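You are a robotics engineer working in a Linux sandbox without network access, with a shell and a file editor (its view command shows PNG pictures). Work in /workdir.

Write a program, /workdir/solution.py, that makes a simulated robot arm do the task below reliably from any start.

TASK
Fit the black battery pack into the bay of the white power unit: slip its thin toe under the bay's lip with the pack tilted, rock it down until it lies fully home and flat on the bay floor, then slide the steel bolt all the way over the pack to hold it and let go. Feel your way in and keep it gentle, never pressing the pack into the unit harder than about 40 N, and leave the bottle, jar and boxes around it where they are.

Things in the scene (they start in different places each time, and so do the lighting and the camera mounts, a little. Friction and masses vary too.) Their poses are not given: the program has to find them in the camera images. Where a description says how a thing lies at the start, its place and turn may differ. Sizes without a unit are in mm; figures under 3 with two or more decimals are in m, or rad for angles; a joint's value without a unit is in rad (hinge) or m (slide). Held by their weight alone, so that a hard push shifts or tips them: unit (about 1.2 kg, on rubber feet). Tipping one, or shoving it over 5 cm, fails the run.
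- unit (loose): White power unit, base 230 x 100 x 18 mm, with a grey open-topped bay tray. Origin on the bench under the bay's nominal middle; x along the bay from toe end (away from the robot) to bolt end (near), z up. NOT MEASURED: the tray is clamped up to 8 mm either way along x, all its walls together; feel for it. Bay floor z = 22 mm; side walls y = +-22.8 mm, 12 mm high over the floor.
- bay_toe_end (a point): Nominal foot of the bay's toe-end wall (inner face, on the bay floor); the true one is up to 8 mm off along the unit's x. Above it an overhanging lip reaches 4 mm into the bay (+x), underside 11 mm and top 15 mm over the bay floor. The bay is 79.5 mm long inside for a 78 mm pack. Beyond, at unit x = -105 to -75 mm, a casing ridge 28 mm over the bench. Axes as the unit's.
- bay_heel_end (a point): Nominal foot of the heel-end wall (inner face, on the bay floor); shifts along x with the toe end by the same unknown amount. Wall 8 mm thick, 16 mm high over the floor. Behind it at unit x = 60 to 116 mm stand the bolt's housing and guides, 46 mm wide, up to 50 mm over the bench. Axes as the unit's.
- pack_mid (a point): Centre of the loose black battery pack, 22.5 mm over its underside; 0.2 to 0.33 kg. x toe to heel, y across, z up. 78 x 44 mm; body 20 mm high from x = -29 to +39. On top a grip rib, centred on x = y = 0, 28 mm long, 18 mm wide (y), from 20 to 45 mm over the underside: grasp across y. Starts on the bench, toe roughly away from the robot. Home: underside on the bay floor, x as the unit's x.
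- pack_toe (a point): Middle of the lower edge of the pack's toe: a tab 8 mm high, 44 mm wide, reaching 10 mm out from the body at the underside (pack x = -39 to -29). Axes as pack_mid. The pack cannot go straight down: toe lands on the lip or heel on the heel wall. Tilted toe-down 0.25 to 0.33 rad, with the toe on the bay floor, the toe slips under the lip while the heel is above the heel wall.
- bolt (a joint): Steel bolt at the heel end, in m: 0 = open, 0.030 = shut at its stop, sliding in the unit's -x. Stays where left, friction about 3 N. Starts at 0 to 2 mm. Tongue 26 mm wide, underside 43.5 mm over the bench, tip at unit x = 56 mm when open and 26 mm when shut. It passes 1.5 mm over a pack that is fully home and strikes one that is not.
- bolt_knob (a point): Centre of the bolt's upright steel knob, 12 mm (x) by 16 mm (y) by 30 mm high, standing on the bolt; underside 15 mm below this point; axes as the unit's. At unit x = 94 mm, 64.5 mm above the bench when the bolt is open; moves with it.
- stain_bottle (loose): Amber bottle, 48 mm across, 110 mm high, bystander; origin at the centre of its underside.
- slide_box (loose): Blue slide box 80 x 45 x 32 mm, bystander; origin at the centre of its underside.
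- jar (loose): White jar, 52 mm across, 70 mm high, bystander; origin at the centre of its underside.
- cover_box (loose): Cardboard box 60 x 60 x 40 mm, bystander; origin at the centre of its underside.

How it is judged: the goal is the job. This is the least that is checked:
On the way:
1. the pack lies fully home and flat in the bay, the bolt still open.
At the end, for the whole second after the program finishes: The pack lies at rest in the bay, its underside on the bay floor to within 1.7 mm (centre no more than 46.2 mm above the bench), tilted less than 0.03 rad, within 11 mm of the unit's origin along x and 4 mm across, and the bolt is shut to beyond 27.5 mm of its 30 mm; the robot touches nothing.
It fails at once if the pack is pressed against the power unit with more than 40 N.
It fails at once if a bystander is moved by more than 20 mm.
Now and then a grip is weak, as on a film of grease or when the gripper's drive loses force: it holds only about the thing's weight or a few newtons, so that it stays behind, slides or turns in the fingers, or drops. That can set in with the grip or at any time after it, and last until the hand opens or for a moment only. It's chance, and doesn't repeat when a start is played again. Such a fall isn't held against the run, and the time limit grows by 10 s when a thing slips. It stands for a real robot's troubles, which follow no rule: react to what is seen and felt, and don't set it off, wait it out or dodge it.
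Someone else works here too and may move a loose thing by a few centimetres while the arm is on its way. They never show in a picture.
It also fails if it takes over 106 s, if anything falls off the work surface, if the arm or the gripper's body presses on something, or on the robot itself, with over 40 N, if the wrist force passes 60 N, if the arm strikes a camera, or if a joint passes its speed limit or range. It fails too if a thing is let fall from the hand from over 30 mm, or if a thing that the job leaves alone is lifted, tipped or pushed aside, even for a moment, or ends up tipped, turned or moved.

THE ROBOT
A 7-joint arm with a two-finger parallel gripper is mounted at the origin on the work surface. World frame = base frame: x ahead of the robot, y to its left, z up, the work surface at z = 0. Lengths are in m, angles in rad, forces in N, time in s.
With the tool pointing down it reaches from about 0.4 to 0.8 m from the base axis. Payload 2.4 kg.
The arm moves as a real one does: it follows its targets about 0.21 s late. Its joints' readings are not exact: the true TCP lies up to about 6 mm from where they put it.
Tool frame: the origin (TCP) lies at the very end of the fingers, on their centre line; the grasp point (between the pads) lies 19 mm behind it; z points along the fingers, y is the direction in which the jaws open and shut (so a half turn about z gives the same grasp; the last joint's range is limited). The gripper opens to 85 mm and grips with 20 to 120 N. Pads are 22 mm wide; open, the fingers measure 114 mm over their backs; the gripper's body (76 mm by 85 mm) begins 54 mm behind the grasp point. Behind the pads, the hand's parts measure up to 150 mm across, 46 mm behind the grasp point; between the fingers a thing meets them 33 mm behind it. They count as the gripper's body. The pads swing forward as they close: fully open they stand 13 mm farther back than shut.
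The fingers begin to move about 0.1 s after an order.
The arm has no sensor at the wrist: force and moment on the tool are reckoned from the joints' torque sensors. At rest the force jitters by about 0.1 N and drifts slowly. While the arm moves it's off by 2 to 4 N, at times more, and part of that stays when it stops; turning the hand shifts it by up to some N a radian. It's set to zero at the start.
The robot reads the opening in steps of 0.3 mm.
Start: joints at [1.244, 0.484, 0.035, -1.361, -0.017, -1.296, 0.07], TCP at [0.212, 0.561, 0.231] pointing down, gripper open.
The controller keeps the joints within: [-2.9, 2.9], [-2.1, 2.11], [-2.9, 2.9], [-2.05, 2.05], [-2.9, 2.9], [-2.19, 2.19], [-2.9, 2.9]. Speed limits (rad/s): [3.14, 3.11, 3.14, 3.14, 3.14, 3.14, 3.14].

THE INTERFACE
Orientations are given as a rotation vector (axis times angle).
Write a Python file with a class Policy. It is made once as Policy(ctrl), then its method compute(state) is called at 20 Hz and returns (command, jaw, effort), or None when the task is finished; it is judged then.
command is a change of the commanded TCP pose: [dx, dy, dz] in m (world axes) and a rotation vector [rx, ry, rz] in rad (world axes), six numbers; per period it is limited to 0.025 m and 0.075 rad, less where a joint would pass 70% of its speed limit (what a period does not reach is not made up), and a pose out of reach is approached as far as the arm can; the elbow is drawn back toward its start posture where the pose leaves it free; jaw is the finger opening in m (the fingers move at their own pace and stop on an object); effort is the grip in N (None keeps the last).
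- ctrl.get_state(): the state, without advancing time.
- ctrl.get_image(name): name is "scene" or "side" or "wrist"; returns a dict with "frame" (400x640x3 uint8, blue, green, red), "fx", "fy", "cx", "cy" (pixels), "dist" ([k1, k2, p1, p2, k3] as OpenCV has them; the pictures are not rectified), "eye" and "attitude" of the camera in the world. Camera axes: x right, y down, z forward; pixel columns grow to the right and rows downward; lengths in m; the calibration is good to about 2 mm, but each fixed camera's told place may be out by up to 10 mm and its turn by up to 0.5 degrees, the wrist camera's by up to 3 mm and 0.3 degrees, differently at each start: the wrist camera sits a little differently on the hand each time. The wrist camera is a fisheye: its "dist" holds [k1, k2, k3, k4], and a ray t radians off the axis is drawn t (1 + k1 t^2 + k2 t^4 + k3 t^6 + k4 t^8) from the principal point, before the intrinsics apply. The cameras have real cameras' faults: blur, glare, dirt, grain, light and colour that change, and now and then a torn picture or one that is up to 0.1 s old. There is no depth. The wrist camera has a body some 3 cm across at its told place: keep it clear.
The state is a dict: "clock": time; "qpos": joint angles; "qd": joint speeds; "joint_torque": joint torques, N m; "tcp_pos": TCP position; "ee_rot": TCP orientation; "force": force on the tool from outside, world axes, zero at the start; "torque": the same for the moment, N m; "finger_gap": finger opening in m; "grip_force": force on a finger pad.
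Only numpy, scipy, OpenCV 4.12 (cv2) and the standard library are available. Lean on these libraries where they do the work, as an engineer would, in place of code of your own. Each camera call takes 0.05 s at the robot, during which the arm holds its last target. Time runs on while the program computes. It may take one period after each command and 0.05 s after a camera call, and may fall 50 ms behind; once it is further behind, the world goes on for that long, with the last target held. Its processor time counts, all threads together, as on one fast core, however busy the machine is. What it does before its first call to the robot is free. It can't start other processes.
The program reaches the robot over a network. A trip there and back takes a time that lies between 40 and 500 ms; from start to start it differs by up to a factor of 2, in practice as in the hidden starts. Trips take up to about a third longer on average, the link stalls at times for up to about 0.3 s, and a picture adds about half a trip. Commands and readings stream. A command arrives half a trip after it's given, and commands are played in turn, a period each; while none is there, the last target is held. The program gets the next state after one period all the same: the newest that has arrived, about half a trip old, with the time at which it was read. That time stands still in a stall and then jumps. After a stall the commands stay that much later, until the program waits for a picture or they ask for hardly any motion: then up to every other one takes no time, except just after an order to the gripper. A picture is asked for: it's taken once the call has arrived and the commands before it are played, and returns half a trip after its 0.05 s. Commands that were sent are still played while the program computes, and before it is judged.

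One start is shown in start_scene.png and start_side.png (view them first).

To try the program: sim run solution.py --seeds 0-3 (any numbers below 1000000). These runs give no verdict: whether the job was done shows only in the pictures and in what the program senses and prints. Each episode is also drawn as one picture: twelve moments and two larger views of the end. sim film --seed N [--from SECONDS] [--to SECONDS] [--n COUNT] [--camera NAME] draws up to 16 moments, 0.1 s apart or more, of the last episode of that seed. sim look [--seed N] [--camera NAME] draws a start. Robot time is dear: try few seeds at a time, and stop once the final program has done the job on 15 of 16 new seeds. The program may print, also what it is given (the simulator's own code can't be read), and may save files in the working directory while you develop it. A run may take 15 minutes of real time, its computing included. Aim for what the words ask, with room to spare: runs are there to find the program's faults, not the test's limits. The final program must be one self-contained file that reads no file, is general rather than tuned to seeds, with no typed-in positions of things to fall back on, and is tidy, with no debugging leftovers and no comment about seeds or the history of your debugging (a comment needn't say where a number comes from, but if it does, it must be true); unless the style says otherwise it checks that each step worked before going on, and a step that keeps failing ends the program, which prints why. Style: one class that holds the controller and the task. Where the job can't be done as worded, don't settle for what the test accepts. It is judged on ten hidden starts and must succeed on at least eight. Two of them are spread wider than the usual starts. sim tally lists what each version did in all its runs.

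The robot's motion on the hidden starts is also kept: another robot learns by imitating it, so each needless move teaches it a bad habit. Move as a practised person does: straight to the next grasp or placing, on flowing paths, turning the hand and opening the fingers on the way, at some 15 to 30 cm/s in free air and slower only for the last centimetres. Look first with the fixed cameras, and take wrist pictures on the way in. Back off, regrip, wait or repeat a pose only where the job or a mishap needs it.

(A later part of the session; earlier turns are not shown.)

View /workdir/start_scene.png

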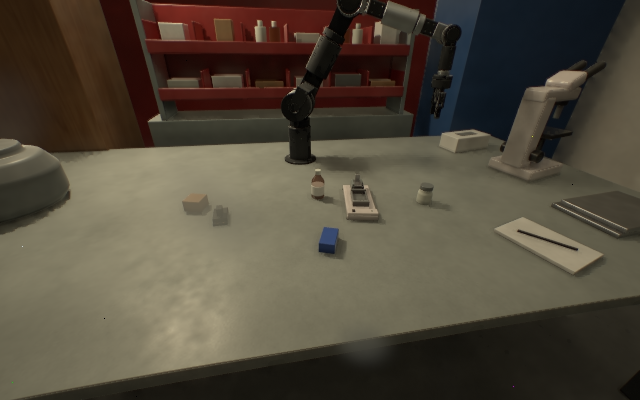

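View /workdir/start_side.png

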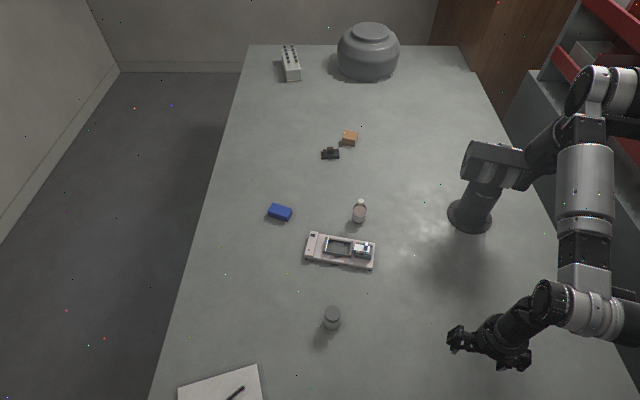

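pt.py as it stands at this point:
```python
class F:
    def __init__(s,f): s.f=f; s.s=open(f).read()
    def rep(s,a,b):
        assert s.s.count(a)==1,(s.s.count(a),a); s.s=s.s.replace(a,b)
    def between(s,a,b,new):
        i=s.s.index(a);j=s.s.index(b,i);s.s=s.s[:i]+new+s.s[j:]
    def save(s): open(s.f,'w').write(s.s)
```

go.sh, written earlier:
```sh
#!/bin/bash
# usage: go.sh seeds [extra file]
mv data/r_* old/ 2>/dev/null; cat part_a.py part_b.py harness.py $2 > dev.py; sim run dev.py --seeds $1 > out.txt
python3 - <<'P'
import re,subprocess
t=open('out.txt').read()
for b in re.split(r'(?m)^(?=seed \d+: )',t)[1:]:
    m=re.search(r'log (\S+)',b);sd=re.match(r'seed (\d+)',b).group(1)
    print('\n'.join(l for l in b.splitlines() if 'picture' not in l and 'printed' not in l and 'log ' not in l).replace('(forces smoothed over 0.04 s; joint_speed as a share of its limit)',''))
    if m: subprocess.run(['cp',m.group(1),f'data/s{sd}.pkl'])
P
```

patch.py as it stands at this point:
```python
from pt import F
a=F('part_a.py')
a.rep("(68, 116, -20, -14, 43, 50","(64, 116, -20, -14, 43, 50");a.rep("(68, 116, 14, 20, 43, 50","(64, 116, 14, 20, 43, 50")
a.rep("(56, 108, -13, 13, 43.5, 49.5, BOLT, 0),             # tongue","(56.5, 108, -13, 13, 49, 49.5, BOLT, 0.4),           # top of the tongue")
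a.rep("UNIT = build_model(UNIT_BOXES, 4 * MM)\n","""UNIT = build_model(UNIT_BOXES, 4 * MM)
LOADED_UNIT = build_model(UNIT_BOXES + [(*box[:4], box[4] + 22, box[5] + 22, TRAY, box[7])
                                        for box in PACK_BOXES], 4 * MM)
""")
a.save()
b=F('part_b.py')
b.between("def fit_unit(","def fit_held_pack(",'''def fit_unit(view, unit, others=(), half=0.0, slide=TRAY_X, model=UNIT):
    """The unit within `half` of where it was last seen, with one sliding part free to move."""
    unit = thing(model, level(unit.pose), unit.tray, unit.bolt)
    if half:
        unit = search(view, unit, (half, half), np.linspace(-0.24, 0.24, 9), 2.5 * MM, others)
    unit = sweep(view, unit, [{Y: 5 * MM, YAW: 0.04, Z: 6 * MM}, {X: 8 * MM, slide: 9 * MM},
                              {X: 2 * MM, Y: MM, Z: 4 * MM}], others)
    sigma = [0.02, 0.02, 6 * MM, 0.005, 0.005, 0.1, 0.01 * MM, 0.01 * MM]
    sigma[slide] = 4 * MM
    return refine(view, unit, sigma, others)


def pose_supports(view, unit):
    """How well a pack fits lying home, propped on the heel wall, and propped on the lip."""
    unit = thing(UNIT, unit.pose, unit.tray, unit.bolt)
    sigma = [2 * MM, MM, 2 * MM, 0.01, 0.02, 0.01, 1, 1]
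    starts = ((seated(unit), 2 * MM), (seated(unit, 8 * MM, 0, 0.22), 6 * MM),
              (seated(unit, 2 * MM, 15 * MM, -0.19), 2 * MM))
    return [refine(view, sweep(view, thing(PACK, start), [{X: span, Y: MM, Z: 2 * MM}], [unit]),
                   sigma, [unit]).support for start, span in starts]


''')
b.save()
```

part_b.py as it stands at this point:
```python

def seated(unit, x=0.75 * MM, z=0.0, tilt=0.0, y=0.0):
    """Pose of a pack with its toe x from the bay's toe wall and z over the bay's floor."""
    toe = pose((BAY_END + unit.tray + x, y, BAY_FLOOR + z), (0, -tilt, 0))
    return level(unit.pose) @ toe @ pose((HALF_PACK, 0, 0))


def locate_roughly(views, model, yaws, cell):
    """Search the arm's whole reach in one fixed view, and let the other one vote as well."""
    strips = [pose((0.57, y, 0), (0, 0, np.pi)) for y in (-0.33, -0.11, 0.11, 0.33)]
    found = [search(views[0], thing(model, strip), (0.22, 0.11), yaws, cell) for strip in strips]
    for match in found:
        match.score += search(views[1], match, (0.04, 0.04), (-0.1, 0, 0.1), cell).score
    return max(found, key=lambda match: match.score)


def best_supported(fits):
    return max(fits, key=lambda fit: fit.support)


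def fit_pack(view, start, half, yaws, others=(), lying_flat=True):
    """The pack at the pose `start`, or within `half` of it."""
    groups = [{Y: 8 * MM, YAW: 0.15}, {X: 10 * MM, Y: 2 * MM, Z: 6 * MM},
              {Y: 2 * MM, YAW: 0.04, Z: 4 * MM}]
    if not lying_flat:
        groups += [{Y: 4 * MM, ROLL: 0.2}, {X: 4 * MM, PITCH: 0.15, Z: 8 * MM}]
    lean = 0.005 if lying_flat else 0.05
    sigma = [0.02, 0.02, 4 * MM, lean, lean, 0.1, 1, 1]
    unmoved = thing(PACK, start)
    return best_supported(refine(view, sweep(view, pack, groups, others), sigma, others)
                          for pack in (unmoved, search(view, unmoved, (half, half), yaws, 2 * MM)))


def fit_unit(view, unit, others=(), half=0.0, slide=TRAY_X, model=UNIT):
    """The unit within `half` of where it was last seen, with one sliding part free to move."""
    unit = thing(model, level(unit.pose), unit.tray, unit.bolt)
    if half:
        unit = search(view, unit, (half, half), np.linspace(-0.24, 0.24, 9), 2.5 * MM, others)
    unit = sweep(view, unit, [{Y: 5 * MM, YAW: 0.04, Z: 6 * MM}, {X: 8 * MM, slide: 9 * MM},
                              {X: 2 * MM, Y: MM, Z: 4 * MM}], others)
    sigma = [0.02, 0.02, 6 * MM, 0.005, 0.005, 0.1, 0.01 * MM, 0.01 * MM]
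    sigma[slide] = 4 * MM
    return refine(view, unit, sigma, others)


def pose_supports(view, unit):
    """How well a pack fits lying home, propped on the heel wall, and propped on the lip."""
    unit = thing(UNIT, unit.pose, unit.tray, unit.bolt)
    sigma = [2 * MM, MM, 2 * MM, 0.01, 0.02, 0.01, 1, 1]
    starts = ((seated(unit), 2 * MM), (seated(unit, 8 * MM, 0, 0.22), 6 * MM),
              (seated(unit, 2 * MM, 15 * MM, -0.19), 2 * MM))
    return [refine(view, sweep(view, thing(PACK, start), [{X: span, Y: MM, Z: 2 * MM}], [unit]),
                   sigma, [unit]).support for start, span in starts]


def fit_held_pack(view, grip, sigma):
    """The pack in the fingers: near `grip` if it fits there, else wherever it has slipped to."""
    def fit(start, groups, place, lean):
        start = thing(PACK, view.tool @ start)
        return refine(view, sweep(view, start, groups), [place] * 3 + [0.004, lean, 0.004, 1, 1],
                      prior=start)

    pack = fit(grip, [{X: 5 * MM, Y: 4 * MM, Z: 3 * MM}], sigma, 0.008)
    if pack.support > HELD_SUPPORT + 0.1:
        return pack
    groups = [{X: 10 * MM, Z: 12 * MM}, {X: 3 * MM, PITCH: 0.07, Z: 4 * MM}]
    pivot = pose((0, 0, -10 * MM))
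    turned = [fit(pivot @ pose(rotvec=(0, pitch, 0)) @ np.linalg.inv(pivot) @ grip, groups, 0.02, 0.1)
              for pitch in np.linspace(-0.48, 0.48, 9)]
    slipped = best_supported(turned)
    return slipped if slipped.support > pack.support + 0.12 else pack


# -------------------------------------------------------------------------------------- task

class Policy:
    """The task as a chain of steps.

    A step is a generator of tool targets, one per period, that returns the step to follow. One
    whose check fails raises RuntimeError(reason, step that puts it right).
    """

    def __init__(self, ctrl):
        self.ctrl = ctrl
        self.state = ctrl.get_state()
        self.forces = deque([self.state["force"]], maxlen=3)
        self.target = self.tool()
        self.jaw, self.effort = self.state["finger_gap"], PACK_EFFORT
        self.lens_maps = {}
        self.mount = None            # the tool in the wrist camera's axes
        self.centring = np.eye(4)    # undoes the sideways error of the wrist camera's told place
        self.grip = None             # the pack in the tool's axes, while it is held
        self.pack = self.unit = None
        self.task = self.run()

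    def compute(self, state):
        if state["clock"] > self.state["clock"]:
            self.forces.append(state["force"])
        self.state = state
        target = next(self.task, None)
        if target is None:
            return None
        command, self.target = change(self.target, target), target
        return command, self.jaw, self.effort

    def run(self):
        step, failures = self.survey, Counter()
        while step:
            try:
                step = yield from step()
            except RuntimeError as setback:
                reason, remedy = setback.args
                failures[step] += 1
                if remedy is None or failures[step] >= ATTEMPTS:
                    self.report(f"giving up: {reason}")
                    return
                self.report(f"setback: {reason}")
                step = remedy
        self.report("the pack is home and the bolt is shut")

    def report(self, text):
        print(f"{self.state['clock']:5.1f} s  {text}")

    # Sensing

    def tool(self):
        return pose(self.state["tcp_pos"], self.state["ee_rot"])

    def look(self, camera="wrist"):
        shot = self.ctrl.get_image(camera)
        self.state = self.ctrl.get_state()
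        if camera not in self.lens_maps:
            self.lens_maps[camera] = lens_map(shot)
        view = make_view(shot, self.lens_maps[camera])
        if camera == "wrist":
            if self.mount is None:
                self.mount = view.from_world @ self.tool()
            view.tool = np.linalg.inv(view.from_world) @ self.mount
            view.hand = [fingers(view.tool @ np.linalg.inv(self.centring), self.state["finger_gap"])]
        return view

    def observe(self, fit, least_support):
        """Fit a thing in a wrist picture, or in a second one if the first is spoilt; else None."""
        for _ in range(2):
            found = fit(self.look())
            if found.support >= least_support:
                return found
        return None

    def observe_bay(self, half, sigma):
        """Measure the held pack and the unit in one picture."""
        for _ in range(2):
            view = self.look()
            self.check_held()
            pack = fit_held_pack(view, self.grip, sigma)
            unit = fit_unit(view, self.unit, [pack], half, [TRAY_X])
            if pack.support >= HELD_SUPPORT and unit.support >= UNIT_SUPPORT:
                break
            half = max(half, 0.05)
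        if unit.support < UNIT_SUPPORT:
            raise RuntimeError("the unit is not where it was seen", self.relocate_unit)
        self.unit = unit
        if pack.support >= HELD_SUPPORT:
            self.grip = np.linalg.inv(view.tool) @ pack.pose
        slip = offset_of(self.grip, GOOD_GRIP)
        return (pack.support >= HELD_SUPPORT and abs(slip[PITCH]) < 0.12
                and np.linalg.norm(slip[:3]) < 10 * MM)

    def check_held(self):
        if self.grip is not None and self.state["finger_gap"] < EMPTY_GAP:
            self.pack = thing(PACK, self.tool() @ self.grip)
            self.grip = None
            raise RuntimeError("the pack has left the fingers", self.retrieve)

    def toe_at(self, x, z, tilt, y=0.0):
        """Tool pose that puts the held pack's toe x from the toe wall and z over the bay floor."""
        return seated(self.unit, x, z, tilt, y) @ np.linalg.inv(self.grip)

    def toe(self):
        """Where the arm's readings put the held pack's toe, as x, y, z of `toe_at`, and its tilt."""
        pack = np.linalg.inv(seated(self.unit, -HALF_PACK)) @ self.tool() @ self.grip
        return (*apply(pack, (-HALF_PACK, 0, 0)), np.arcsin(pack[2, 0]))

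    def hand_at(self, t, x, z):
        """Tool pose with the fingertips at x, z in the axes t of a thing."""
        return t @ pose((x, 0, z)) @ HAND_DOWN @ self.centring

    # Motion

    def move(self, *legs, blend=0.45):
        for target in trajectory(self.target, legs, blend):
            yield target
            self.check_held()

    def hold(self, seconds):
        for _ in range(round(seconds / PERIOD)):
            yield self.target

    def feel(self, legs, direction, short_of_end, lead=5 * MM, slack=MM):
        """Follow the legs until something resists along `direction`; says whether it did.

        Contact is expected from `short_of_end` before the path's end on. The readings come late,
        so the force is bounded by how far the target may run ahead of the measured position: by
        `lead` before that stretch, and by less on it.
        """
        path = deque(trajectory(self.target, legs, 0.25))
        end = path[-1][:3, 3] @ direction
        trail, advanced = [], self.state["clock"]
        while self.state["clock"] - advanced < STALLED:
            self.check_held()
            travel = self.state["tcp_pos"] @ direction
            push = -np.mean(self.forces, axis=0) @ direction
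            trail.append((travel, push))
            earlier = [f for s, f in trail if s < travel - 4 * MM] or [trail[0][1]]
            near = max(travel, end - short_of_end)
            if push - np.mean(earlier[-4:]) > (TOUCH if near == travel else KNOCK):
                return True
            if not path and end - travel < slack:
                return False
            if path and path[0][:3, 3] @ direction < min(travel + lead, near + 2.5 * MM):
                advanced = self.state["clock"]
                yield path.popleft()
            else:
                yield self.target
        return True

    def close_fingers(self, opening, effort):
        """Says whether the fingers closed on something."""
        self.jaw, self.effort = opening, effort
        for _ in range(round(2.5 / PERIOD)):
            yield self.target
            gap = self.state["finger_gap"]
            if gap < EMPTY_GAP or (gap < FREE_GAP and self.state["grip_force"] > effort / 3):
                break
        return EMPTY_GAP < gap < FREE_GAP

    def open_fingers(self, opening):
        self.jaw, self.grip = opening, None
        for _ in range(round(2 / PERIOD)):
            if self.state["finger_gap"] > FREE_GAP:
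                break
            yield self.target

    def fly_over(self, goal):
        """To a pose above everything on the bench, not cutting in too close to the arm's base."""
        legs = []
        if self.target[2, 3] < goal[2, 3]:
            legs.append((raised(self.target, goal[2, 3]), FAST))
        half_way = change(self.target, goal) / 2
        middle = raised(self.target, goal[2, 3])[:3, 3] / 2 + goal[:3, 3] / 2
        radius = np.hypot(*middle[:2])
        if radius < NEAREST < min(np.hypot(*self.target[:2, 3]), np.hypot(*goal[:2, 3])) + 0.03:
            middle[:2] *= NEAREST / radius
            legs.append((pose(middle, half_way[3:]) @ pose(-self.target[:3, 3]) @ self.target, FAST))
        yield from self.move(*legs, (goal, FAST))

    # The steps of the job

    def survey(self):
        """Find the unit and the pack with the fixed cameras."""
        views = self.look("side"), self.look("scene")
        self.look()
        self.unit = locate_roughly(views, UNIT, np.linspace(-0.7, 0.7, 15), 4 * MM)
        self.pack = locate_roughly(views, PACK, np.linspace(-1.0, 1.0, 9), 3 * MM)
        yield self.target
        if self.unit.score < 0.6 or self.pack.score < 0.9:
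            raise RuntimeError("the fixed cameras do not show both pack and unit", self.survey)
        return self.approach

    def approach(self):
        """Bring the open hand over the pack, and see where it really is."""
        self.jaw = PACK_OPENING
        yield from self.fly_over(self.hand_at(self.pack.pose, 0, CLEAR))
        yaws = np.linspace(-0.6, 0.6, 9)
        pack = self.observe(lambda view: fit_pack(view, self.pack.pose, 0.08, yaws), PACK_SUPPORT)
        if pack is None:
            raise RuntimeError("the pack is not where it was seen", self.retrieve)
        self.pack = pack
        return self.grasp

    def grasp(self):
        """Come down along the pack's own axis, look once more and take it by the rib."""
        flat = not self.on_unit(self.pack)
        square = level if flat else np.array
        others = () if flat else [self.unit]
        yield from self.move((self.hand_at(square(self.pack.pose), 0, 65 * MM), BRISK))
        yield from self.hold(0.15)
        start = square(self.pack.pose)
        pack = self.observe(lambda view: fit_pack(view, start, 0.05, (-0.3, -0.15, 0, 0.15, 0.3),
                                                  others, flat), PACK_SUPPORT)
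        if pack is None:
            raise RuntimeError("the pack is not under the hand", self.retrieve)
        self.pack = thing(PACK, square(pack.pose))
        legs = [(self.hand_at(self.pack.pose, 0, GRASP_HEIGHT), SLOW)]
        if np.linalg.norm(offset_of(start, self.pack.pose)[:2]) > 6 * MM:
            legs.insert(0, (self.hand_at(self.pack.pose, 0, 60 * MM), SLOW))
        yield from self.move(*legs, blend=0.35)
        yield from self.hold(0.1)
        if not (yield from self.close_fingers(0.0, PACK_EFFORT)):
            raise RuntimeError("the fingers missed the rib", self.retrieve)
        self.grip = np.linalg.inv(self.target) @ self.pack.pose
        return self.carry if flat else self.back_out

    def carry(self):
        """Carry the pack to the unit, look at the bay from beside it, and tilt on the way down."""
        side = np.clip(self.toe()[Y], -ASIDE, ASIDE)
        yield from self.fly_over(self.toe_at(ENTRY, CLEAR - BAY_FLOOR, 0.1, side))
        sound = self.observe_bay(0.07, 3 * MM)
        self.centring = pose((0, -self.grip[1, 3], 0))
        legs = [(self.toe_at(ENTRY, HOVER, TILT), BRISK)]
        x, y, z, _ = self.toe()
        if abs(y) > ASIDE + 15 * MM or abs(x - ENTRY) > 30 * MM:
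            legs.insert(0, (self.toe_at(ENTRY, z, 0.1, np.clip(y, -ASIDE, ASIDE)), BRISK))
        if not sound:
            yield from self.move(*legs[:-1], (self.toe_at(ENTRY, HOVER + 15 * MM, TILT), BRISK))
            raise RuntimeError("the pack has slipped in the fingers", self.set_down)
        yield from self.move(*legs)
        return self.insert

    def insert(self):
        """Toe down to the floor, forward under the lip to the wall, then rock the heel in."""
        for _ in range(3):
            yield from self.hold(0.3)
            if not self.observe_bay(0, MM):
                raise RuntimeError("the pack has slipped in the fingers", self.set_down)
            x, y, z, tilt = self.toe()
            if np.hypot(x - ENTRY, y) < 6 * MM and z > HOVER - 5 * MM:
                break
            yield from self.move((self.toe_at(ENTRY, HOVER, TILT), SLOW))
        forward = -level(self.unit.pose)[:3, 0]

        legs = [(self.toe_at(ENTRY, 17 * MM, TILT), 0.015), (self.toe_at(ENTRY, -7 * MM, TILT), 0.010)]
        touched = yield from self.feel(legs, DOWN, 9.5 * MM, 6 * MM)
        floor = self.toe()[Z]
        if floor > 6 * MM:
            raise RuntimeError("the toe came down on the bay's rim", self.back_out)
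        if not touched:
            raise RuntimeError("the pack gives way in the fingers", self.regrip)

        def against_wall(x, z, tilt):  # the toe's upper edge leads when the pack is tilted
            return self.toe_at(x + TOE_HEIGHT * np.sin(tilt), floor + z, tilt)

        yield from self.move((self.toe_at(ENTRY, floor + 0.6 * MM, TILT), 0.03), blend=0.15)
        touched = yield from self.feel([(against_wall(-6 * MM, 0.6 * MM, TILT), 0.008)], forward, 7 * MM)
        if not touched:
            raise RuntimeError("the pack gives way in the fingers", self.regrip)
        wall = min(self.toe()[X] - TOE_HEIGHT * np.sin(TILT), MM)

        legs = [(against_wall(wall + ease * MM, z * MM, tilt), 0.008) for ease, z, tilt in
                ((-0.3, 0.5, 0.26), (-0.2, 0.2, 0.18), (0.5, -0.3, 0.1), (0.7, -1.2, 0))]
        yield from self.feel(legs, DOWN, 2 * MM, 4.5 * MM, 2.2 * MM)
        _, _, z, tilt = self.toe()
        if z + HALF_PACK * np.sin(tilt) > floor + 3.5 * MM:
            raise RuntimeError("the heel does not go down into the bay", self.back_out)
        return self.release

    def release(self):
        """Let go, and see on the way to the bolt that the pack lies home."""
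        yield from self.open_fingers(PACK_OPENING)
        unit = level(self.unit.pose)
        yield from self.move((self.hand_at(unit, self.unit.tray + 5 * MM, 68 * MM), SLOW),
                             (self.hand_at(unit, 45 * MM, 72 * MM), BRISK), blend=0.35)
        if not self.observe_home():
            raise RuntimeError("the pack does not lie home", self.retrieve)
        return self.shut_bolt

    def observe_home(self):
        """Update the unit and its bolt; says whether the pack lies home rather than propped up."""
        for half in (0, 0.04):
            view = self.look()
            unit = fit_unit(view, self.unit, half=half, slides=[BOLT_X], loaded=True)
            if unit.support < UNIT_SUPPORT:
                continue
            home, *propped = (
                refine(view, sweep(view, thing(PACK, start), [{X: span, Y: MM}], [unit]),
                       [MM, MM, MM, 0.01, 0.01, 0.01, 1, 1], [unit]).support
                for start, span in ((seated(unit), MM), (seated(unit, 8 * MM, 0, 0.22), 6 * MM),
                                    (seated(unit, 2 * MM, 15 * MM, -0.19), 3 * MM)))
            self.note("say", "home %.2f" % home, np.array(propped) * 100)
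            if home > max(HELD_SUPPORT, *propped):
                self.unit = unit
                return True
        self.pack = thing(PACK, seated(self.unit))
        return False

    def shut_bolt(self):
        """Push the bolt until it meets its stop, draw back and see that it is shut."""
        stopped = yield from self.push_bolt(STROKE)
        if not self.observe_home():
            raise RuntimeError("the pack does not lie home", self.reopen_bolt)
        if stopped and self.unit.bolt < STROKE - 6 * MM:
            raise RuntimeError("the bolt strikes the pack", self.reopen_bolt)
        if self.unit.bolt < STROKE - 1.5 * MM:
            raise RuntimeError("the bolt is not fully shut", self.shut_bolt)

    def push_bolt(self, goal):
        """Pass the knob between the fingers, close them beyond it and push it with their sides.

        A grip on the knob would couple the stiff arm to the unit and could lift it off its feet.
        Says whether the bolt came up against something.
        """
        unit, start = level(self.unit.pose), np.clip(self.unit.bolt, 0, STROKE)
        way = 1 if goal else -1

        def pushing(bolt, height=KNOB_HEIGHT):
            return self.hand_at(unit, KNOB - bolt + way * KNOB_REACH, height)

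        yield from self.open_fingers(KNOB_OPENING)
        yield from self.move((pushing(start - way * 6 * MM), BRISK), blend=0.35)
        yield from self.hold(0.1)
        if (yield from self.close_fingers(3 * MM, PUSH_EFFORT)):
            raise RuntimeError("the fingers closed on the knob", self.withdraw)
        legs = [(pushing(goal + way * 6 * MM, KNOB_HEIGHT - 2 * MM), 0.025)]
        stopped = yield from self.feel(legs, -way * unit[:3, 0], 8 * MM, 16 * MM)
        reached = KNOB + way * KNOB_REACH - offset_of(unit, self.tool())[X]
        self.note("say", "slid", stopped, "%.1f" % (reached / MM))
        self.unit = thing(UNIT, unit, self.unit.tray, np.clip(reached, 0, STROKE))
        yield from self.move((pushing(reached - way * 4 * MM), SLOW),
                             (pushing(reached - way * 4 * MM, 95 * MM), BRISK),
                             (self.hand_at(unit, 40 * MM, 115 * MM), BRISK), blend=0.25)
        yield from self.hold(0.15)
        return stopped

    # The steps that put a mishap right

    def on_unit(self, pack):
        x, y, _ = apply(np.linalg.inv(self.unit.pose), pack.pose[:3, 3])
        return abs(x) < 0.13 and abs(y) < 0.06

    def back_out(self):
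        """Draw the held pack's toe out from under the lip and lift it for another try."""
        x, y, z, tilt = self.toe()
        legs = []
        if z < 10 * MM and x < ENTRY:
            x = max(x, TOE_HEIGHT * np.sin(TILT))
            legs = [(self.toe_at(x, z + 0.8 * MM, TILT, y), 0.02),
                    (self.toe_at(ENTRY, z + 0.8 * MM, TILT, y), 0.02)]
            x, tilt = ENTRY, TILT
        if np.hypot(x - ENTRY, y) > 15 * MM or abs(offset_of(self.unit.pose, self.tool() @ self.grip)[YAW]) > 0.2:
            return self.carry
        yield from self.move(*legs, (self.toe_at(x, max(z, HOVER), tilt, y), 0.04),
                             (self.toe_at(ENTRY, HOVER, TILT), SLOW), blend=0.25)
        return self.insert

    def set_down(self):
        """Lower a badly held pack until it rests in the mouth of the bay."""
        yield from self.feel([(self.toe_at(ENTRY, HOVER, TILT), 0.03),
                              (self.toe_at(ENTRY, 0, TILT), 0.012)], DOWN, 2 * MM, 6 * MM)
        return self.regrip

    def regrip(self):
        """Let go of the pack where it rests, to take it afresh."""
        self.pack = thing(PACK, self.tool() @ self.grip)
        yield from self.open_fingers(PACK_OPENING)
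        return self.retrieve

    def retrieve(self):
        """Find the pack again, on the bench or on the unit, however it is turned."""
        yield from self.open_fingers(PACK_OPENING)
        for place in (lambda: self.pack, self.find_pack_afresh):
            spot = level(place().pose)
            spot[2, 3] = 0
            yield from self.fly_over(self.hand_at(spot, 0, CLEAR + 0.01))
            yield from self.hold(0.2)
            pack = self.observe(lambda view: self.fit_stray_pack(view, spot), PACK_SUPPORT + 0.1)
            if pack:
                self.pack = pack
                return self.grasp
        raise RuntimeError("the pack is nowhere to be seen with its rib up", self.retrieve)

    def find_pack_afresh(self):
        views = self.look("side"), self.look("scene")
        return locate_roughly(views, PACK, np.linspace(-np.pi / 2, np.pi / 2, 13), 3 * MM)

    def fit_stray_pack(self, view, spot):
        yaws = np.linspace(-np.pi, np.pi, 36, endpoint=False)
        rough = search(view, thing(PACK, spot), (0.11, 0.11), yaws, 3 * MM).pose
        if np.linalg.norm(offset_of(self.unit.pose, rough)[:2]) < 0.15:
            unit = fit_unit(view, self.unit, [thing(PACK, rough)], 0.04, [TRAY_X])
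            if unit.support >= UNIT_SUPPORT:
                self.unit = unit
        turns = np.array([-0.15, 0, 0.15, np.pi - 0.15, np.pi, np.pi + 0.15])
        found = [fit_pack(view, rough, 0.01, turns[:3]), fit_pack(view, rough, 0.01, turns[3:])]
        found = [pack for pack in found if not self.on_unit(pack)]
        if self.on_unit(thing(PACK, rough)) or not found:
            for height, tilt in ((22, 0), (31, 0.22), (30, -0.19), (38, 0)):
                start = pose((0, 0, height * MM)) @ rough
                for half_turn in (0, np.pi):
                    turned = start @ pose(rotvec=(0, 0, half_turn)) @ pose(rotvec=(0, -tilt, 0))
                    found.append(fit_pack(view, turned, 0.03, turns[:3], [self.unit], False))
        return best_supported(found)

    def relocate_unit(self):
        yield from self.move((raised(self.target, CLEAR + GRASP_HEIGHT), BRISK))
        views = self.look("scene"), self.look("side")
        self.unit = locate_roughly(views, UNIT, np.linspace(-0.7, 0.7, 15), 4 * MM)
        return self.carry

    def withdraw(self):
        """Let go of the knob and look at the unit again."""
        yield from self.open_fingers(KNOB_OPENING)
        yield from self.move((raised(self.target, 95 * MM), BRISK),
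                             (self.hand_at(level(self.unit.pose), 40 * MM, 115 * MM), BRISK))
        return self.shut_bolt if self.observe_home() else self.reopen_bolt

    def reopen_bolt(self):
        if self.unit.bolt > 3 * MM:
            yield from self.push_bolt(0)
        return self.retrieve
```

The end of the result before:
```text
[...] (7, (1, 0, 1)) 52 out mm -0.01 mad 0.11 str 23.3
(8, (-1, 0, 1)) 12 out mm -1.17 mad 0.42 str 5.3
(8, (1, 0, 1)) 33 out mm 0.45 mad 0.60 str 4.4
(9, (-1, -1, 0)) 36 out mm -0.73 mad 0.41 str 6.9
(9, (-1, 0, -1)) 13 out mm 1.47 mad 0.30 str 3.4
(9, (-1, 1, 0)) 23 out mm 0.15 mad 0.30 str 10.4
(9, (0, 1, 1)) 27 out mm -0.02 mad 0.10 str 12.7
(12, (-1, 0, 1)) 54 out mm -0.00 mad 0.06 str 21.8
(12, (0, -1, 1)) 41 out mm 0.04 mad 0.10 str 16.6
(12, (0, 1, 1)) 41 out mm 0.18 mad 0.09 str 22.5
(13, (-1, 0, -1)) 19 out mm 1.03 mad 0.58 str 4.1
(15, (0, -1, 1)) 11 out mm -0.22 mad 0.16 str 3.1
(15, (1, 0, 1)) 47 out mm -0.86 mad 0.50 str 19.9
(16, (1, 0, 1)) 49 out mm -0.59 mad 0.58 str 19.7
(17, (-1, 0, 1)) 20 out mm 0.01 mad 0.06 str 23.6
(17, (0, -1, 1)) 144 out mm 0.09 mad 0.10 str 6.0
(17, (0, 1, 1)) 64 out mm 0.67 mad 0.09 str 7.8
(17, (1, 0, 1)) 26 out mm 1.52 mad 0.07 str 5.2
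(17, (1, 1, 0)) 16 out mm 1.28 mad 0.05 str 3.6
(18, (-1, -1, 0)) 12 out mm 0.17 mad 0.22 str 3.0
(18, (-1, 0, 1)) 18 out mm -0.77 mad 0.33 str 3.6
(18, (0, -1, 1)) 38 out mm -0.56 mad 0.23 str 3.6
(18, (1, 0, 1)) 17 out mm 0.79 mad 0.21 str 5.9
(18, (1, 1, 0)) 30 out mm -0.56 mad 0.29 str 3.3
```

```bash
cd /workdir; cat > patch.py <<'E'
from pt import F
b=F('part_b.py')
b.rep('''with one sliding part free to move."""''','''with at most one sliding part free."""''')
b.rep('''    unit = sweep(view, unit, [{Y: 5 * MM, YAW: 0.04, Z: 6 * MM}, {X: 8 * MM, slide: 9 * MM},
                              {X: 2 * MM, Y: MM, Z: 4 * MM}], others)
    sigma = [0.02, 0.02, 6 * MM, 0.005, 0.005, 0.1, 0.01 * MM, 0.01 * MM]
    sigma[slide] = 4 * MM
    return refine(view, unit, sigma, others)
''','''    along = {X: 8 * MM}
    sigma = [0.02, 0.02, 6 * MM, 0.005, 0.005, 0.1, 0.01 * MM, 0.01 * MM]
    if slide:
        along[slide], sigma[slide] = 9 * MM, 4 * MM
    groups = [{Y: 5 * MM, YAW: 0.04, Z: 6 * MM}, along, {X: 2 * MM, Y: MM, Z: 4 * MM}]
    return refine(view, sweep(view, unit, groups, others), sigma, others)
''')
b.between("def fit_pack(","def fit_unit(",'''def fit_pack(view, start, half, yaws, others=(), on_bench=True):
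    """The pack at the pose `start`, or within `half` of it. Off the bench it may lean."""
    def fit(pack, more_groups, roll, pitch):
        groups = [{Y: 8 * MM, YAW: 0.15}, {X: 10 * MM, Y: 2 * MM, Z: 6 * MM},
                  {Y: 2 * MM, YAW: 0.04, Z: 4 * MM}, *more_groups]
        sigma = [0.02, 0.02, 4 * MM, roll, pitch, 0.1, 1, 1]
        return refine(view, sweep(view, pack, groups, others), sigma, others)

    unmoved = thing(PACK, start)
    starts = unmoved, search(view, unmoved, (half, half), yaws, 2 * MM)
    if on_bench:
        return best_supported(fit(pack, [], 0.005, 0.005) for pack in starts)
    pitching = {X: 4 * MM, PITCH: 0.12, Z: 6 * MM}
    square = best_supported(fit(pack, [pitching], 0.005, 0.05) for pack in starts)
    rolled = fit(square, [{Y: 6 * MM, ROLL: 0.3, Z: 4 * MM}, pitching], 0.1, 0.05)
    return rolled if rolled.support > square.support + 0.15 else square


''')
b.rep("fit_unit(view, self.unit, [pack], half, [TRAY_X])","fit_unit(view, self.unit, [pack], half)")
b.rep("[thing(PACK, rough)], 0.04, [TRAY_X])","[thing(PACK, rough)], 0.04)")
b.between("    def release(self):","    def push_bolt(",'''    def release(self):
        """Let go, rise clear of the rib and see that the pack lies home."""
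        yield from self.open_fingers(PACK_OPENING)
        above = self.hand_at(level(self.unit.pose), self.unit.tray + 3 * MM, 70 * MM)
        yield from self.move((above, SLOW), blend=0.25)
        if not self.observe_home():
            raise RuntimeError("the pack does not lie home", self.retrieve)
        return self.shut_bolt

    def observe_home(self, slide=None):
        """Update the unit; says whether the pack lies home rather than propped up or elsewhere."""
        for half in (0, 0.04):
            view = self.look()
            unit = fit_unit(view, self.unit, (), half, slide, LOADED_UNIT)
            home, *propped = pose_supports(view, unit)
            self.note("say", "home %.2f" % home, np.array(propped) * 100)
            if unit.support >= UNIT_SUPPORT and home > max(0.4, max(propped) - 0.05):
                self.unit = thing(UNIT, unit.pose, unit.tray, unit.bolt)
                return True
        self.pack = thing(PACK, seated(self.unit))
        return False

    def shut_bolt(self):
        """Push the bolt until it meets its stop, draw back and see that it is shut."""
        stopped = yield from self.push_bolt(STROKE)
        if not self.observe_home(BOLT_X):
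            raise RuntimeError("the pack does not lie home", self.reopen_bolt)
        if stopped and self.unit.bolt < STROKE - 5 * MM:
            raise RuntimeError("the bolt strikes the pack", self.reopen_bolt)
        if self.unit.bolt < STROKE - 1.7 * MM:
            raise RuntimeError("the bolt is not fully shut", self.shut_bolt)

''')
b.rep('''        yield from self.open_fingers(KNOB_OPENING)
        yield from self.move((pushing(start - way * 6 * MM), BRISK), blend=0.35)
''','''        self.jaw = KNOB_OPENING
        yield from self.move((pushing(start - way * 6 * MM), BRISK), blend=0.35)
''')
b.between("        yield from self.move((pushing(reached - way * 4 * MM), SLOW),","        return stopped",'''        self.jaw = PACK_OPENING
        yield from self.move((pushing(reached - way * 4 * MM), SLOW),
                             (pushing(reached - way * 4 * MM, 95 * MM), BRISK),
                             (self.hand_at(unit, 5 * MM, 110 * MM), BRISK), blend=0.25)
        yield from self.hold(0.15)
''')
b.rep("self.hand_at(level(self.unit.pose), 40 * MM, 115 * MM), BRISK))\n        return self.shut_bolt if self.observe_home() else","self.hand_at(level(self.unit.pose), 5 * MM, 110 * MM), BRISK))\n        return self.shut_bolt if self.observe_home(BOLT_X) else")
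b.save()
E
python3 patch.py; ./go.sh 6-13; python3 rep.py s data/s{6,7,8,9,10,11,12,13}.pkl | grep -v 'survey\|approach'
```

```text
seed 6: ran (28.04 s, 1.05 s of it while the program computed)
  peaks : {'wrist_N': 12.66, 'joint_speed': 0.2}
     26.7 s  the pack is home and the bolt is shut
seed 7: ran (28.13 s, 0.68 s of it while the program computed)
  peaks : {'wrist_N': 13.53, 'joint_speed': 0.17}
     26.8 s  the pack is home and the bolt is shut
seed 8: ran (37.13 s, 0.78 s of it while the program computed)
  peaks : {'wrist_N': 10.39, 'joint_speed': 0.21}; upsets: ['pack was moved 16 mm at 4.9 s']
     19.2 s  setback: the heel does not go down into the bay
     35.7 s  the pack is home and the bolt is shut
seed 9: ran (32.21 s, 1.0 s of it while the program computed)
  peaks : {'wrist_N': 16.34, 'joint_speed': 0.14}; upsets: ['pack was moved 22 mm at 3.3 s']
      7.5 s  setback: the pack has left the fingers
     30.8 s  the pack is home and the bolt is shut
seed 10: ran (45.68 s, 1.48 s of it while the program computed)
  peaks : {'wrist_N': 13.8, 'joint_speed': 0.22}
     26.8 s  setback: the bolt is not fully shut
     31.9 s  setback: the bolt strikes the pack
     33.2 s  setback: the fingers closed on the knob
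     39.5 s  setback: the bolt is not fully shut
     44.2 s  giving up: the bolt strikes the pack
seed 11: ran (27.47 s, 0.92 s of it while the program computed)
  peaks : {'wrist_N': 14.75, 'joint_speed': 0.22}
     26.1 s  the pack is home and the bolt is shut
seed 12: ran (38.08 s, 0.72 s of it while the program computed)
  peaks : {'wrist_N': 11.83, 'joint_speed': 0.23}
     23.9 s  setback: the bolt is not fully shut
     28.2 s  setback: the bolt is not fully shut
     32.5 s  setback: the bolt is not fully shut
     36.7 s  giving up: the bolt is not fully shut
seed 13: ran (41.63 s, 1.27 s of it while the program computed)
  peaks : {'wrist_N': 12.65, 'joint_speed': 0.23}; upsets: ['pack was moved 32 mm at 3.2 s']
     26.6 s  setback: the bolt is not fully shut
     31.3 s  setback: the bolt is not fully shut
     35.5 s  setback: the bolt is not fully shut
     40.2 s  the pack is home and the bolt is shut
8 run
data/s6.pkl
  6.5 grasp P sup 0.73 [ 547.8 -189.5    0.6] rpy [    0.      0.5 -3088.1]
  10.5 carry held 0.78 [-0.   1.4 27.6  0.5 -0.6 -0.9]
  10.5 carry U sup 0.74 [550.8 185.1  -1. ] rpy [  -1.6    0.8 3093.9] tray -5.8 bolt 0.0
  12.2 insert held 0.54 [-0.2  1.4 28.2  0.5 -0.3 -1.5]
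  12.2 insert U sup 0.82 [551.5 183.6  -1.4] rpy [   0.9    1.7 3067.1] tray -5.0 bolt 0.0
  15.4 insert feel True [  8.9  -0.    0.9 309.1]
  17.2 insert feel True [  2.3  -0.    2.1 312.1]
  19.6 insert feel False [ 0.5 -0.1  0.7 29.8]
  21.0 release U sup 0.67 [552.1 183.8  -0.7] rpy [   1.6    1.2 3070.3]
  21.0 release home 0.73 [56.8 32.2]
  25.1 shut_bolt feel True 
  25.1 shut_bolt slid True 30.3
  26.7 shut_bolt U sup 0.68 [552.2 183.9  -1.7] rpy [  -0.8   -2.1 3070.9]
  26.7 shut_bolt home 0.58 [56.3 45.2]
  26.7 shut_bolt ## the pack is home and the bolt is shut
data/s7.pkl
  5.5 grasp P sup 0.84 [507.7  91.3  -0.9] rpy [  -1.3   -1.6 3115.3]
  9.4 carry held 0.84 [-0.8 -0.4 28.5  1.5  1.9 -0.7]
  9.4 carry U sup 0.83 [ 563.  -226.2   -2.7] rpy [  -4.3    4.  2970.7] tray 0.8 bolt -0.0
  11.1 insert held 0.83 [-0.5 -0.2 28.4  2.4  6.6 -2.2]
  11.1 insert U sup 0.93 [ 561.8 -225.5   -2.8] rpy [  -1.5    2.1 2980.3] tray 0.5 bolt -0.0
  15.0 insert feel True [  9.   -0.    1.2 309.2]
  17.1 insert feel True [  1.8  -0.    2.4 312. ]
  19.6 insert feel False [-0.4 -0.1  1.3 22.9]
  20.8 release U sup 0.74 [ 563.5 -225.5   -2.3] rpy [  -0.6    6.7 2982.5]
  20.8 release home 0.76 [35.5 42.2]
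  25.2 shut_bolt feel True 
  25.2 shut_bolt slid True 30.5
  26.8 shut_bolt U sup 0.71 [ 564.1 -226.    -1.6] rpy [  -2.    -3.5 2985.4]
  26.8 shut_bolt home 0.75 [52.  47.5]
  26.8 shut_bolt ## the pack is home and the bolt is shut
data/s8.pkl
  6.8 grasp P sup 0.88 [ 546.5 -266.2   -2. ] rpy [   0.7    0.2 2703.5]
  11.3 carry held 0.86 [-0.  -0.6 26.7  0.8  2.8 -0.2]
  11.3 carry U sup 0.80 [539.2 268.4  -3.5] rpy [    2.3    -0.8 -2943.7] tray 0.7 bolt -0.0
  13.1 insert held 0.69 [ 0.1 -0.5 27.   1.   2.3 -1.2]
  13.1 insert U sup 0.90 [538.3 266.2  -2.3] rpy [    5.4    -1.4 -2964.7] tray 0.0 bolt -0.0
  16.1 insert feel True [  9.    0.    0.4 309.2]
  17.7 insert feel True [  2.4   0.1   1.5 312. ]
  19.2 insert feel True [  0.3  -0.    2.6 166.5]
  19.2 insert ## setback: the heel does not go down into the bay
  21.4 insert held 0.64 [ 0.4 -0.2 26.3  0.2  3.8 -3. ]
  21.4 insert U sup 0.91 [538.8 266.   -2.2] rpy [    6.3    -1.2 -2966. ] tray 0.2 bolt -0.0
  24.3 insert feel True [  8.8   0.    1.1 308.9]
  26.1 insert feel True [  1.9   0.1   2.2 311.2]
  28.6 insert feel False [-0.6 -0.1  1.2 18.5]
  29.7 release U sup 0.67 [539.6 266.7  -2.4] rpy [    5.1    -1.8 -2965.1]
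  29.7 release home 0.66 [39.6 23. ]
  34.2 shut_bolt feel True 
  34.2 shut_bolt slid True 31.6
  35.7 shut_bolt U sup 0.69 [541.  267.   -2.7] rpy [    5.9    -3.4 -2968.4]
  35.7 shut_bolt home 0.71 [39.9 30.5]
  35.7 shut_bolt ## the pack is home and the bolt is shut
data/s9.pkl
  5.2 grasp P sup 0.77 [558.4 230.3  -1.1] rpy [   -0.7     2.1 -2765.9]
  7.5 carry ## setback: the pack has left the fingers
  9.1 retrieve P sup 0.95 [562.4 229.8  -0.6] rpy [   -0.5     2.  -2746.3]
  9.1 retrieve P sup 0.95 [562.4 229.8  -0.6] rpy [   -0.5     2.  -2746.3]
  10.6 grasp P sup 0.78 [562.  229.7  -0.7] rpy [   -1.      1.2 -2747.4]
  14.9 carry held 0.71 [-0.9  1.8 27.9  0.3  2.8 -1. ]
  14.9 carry U sup 0.83 [ 457.9 -244.7   -4. ] rpy [   -2.2     2.4 -2983.8] tray -0.3 bolt 0.0
  16.8 insert held 0.55 [-0.6  1.6 27.9  1.2  5.2 -2.9]
  16.8 insert U sup 0.91 [ 457.3 -243.4   -2.6] rpy [   -0.5     0.9 -2974. ] tray -0.3 bolt 0.0
  19.4 insert feel True [  9.    0.    1.5 309.5]
  21.4 insert feel True [  1.7   0.    2.7 311.1]
  23.7 insert feel True [-0.1  0.2  1.8 40. ]
  25.0 release U sup 0.77 [ 458.9 -243.6   -1.9] rpy [   -2.4    -0.3 -2970.3]
  25.0 release home 0.87 [34.9 32.9]
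  29.2 shut_bolt feel True 
  29.2 shut_bolt slid True 30.2
  30.8 shut_bolt U sup 0.73 [ 460.1 -243.7   -1.2] rpy [   -1.3    -2.6 -2968.6]
  30.8 shut_bolt home 0.71 [56.3 39.4]
  30.8 shut_bolt ## the pack is home and the bolt is shut
data/s10.pkl
  6.9 grasp P sup 0.89 [ 480.7 -281.    -4. ] rpy [  -1.6    2.6 3083.7]
  11.0 carry held 0.87 [ 0.2 -1.6 26.9  1.4  1.6 -1. ]
  11.0 carry U sup 0.83 [526.  143.4  -6.3] rpy [  -3.4    1.  2953.8] tray 8.6 bolt 0.0
  12.8 insert held 0.67 [-0.  -1.5 27.5  2.3  3.5 -2. ]
  12.8 insert U sup 0.91 [525.5 141.1  -4.3] rpy [  -0.8    2.1 2934.4] tray 8.7 bolt 0.0
  15.7 insert feel True [  8.9  -0.    0.8 309.1]
  17.3 insert feel True [  2.4  -0.    1.9 311.3]
  19.8 insert feel False [-0.3 -0.1  0.8 23.5]
  20.9 release U sup 0.77 [527.5 141.   -3.9] rpy [   0.6    0.8 2936.7]
  20.9 release home 0.62 [39.9 25.4]
  25.2 shut_bolt feel True 
  25.2 shut_bolt slid True 31.8
  26.8 shut_bolt U sup 0.80 [527.4 141.1  -4.6] rpy [  -5.    -5.6 2939.1]
  26.8 shut_bolt home 0.74 [58.4 34.2]
  26.8 shut_bolt ## setback: the bolt is not fully shut
  30.4 shut_bolt feel True 
  30.4 shut_bolt slid True 32.3
  31.9 shut_bolt U sup 0.79 [527.8 140.9  -4.3] rpy [  -3.1   -4.4 2939. ]
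  31.9 shut_bolt home 0.74 [53.9 37.6]
  31.9 shut_bolt ## setback: the bolt strikes the pack
  33.2 reopen_bolt ## setback: the fingers closed on the knob
  34.8 withdraw U sup 0.75 [528.4 140.8  -4.6] rpy [  -1.3    2.3 2937. ]
  34.8 withdraw home 0.75 [46.1 37.1]
  38.0 shut_bolt feel True 
  38.0 shut_bolt slid True 31.4
  39.5 shut_bolt U sup 0.79 [528.1 140.8  -4.1] rpy [  -3.8   -3.8 2940. ]
  39.5 shut_bolt home 0.72 [54.6 31.2]
  39.5 shut_bolt ## setback: the bolt is not fully shut
  42.8 shut_bolt feel True 
  42.8 shut_bolt slid True 31.7
  44.2 shut_bolt U sup 0.75 [528.  140.7  -4. ] rpy [  -1.7   -4.9 2939.9]
  44.2 shut_bolt home 0.71 [51.1 33.9]
  44.2 shut_bolt ## giving up: the bolt strikes the pack
data/s11.pkl
  6.4 grasp P sup 0.80 [ 443.1 -252.1   -3.7] rpy [   1.8    2.3 2799.9]
  10.2 carry held 0.88 [-0.1  1.4 26.8  0.4  1.6 -1. ]
  10.2 carry U sup 0.80 [518.9 100.4  -6.8] rpy [   3.7   -1.4 2880.9] tray 3.2 bolt 0.0
  12.0 insert held 0.67 [ 0.8  1.2 30.1  0.5 84.6  0.3]
  12.0 insert U sup 0.91 [518.1  98.9  -3.8] rpy [   4.6   -0.7 2863.7] tray 2.8 bolt 0.0
  14.5 insert feel True [  9.   -0.1   1.5 309.2]
  16.3 insert feel True [  2.1  -0.    2.7 312. ]
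  18.9 insert feel False [-0.2 -0.2  1.4 27. ]
  20.1 release U sup 0.64 [519.5  99.1  -4.9] rpy [   2.7    4.8 2864.7]
  20.1 release home 0.57 [44.8 32. ]
  24.6 shut_bolt feel True 
  24.6 shut_bolt slid True 33.2
  26.1 shut_bolt U sup 0.77 [520.2  98.5  -4.4] rpy [   5.7   -4.1 2864. ]
  26.1 shut_bolt home 0.89 [56.7 44.8]
  26.1 shut_bolt ## the pack is home and the bolt is shut
data/s12.pkl
  5.1 grasp P sup 0.86 [583.5 279.   -1.4] rpy [  -1.5   -1.4 2517.9]
  9.5 carry held 0.93 [ 0.1  0.2 26.   1.2  1.3 -0.5]
  9.5 carry U sup 0.83 [ 504.1 -236.7   -1.6] rpy [   0.6   -0.8 2930.2] tray 7.0 bolt -0.0
  11.1 insert held 0.66 [ 0.6  0.5 24.9  1.5  4.5 -0.6]
  11.1 insert U sup 0.94 [ 503.8 -235.9   -2.2] rpy [   2.3    0.1 2948.4] tray 7.4 bolt -0.0
  13.7 insert feel True [  9.   -0.    2.1 309.3]
  15.6 insert feel True [  1.1  -0.    3.4 311.7]
  17.7 insert feel True [-0.8 -0.   2.7 56.7]
  18.9 release U sup 0.73 [ 504.9 -236.    -1.6] rpy [   3.3    2.5 2951. ]
  18.9 release home 0.73 [27.5 23.7]
  22.4 shut_bolt feel True 
  22.4 shut_bolt slid True 28.5
  23.9 shut_bolt U sup 0.80 [ 504.7 -235.9   -2. ] rpy [   3.6   -5.9 2951.8]
  23.9 shut_bolt home 0.68 [49.1 38.4]
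  23.9 shut_bolt ## setback: the bolt is not fully shut
  26.7 shut_bolt feel True 
  26.7 shut_bolt slid True 28.7
  28.2 shut_bolt U sup 0.75 [ 504.8 -235.9   -1.9] rpy [   2.5   -5.4 2951.4]
  28.2 shut_bolt home 0.69 [55.4 36.6]
  28.2 shut_bolt ## setback: the bolt is not fully shut
  31.0 shut_bolt feel True 
  31.0 shut_bolt slid True 28.5
  32.5 shut_bolt U sup 0.79 [ 504.7 -235.9   -2. ] rpy [   3.4   -5.  2951.2]
  32.5 shut_bolt home 0.63 [62.5 38. ]
  32.5 shut_bolt ## setback: the bolt is not fully shut
  35.1 shut_bolt feel True 
  35.1 shut_bolt slid True 28.6
  36.7 shut_bolt U sup 0.77 [ 504.5 -235.8   -2.2] rpy [   3.5   -5.3 2950.6]
  36.7 shut_bolt home 0.67 [46.6 35.8]
  36.7 shut_bolt ## giving up: the bolt is not fully shut
data/s13.pkl
  5.5 grasp P sup 0.86 [575.2 231.4  -1. ] rpy [  -3.1    2.5 2661.8]
  9.9 carry held 0.88 [-0.3  2.  27.1  1.3 -1.1 -1.3]
  9.9 carry U sup 0.75 [ 504.3 -261.1   -1.2] rpy [  -4.5    2.4 2983. ] tray 8.8 bolt 0.0
  11.6 insert held 0.66 [-0.1  2.  26.9  2.2  2.  -3.1]
  11.6 insert U sup 0.93 [ 503.1 -259.7   -2.2] rpy [  -0.3   -0.3 3002.2] tray 8.9 bolt 0.0
  14.9 insert feel True [  9.   -0.    1.3 309.6]
  17.0 insert feel True [  1.6  -0.    2.5 312.5]
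  19.4 insert feel True [-0.3  0.1  1.5 26.2]
  20.7 release U sup 0.73 [ 505.  -260.1   -1.8] rpy [  -1.5    4.8 3003.7]
  20.7 release home 0.80 [47.3 39.8]
  25.1 shut_bolt feel True 
  25.1 shut_bolt slid True 29.8
  26.6 shut_bolt U sup 0.78 [ 505.  -260.2   -1.7] rpy [  -2.6   -2.8 3003.7]
  26.6 shut_bolt home 0.84 [52.4 46.5]
  26.6 shut_bolt ## setback: the bolt is not fully shut
  29.8 shut_bolt feel True 
  29.8 shut_bolt slid True 29.9
  31.3 shut_bolt U sup 0.79 [ 505.1 -260.3   -1.6] rpy [  -2.8   -3.4 3004.1]
  31.3 shut_bolt home 0.88 [48.2 48.4]
  31.3 shut_bolt ## setback: the bolt is not fully shut
  34.0 shut_bolt feel True 
  34.0 shut_bolt slid True 29.8
  35.5 shut_bolt U sup 0.78 [ 505.1 -260.3   -1.6] rpy [  -2.6   -3.6 3004.2]
  35.5 shut_bolt home 0.84 [54.2 43.3]
  35.5 shut_bolt ## setback: the bolt is not fully shut
  38.6 shut_bolt feel True 
  38.6 shut_bolt slid True 29.8
  40.2 shut_bolt U sup 0.76 [ 505.5 -260.4   -1. ] rpy [  -2.1   -3.6 3004.2]
  40.2 shut_bolt home 0.89 [49.7 44.9]
  40.2 shut_bolt ## the pack is home and the bolt is shut
```

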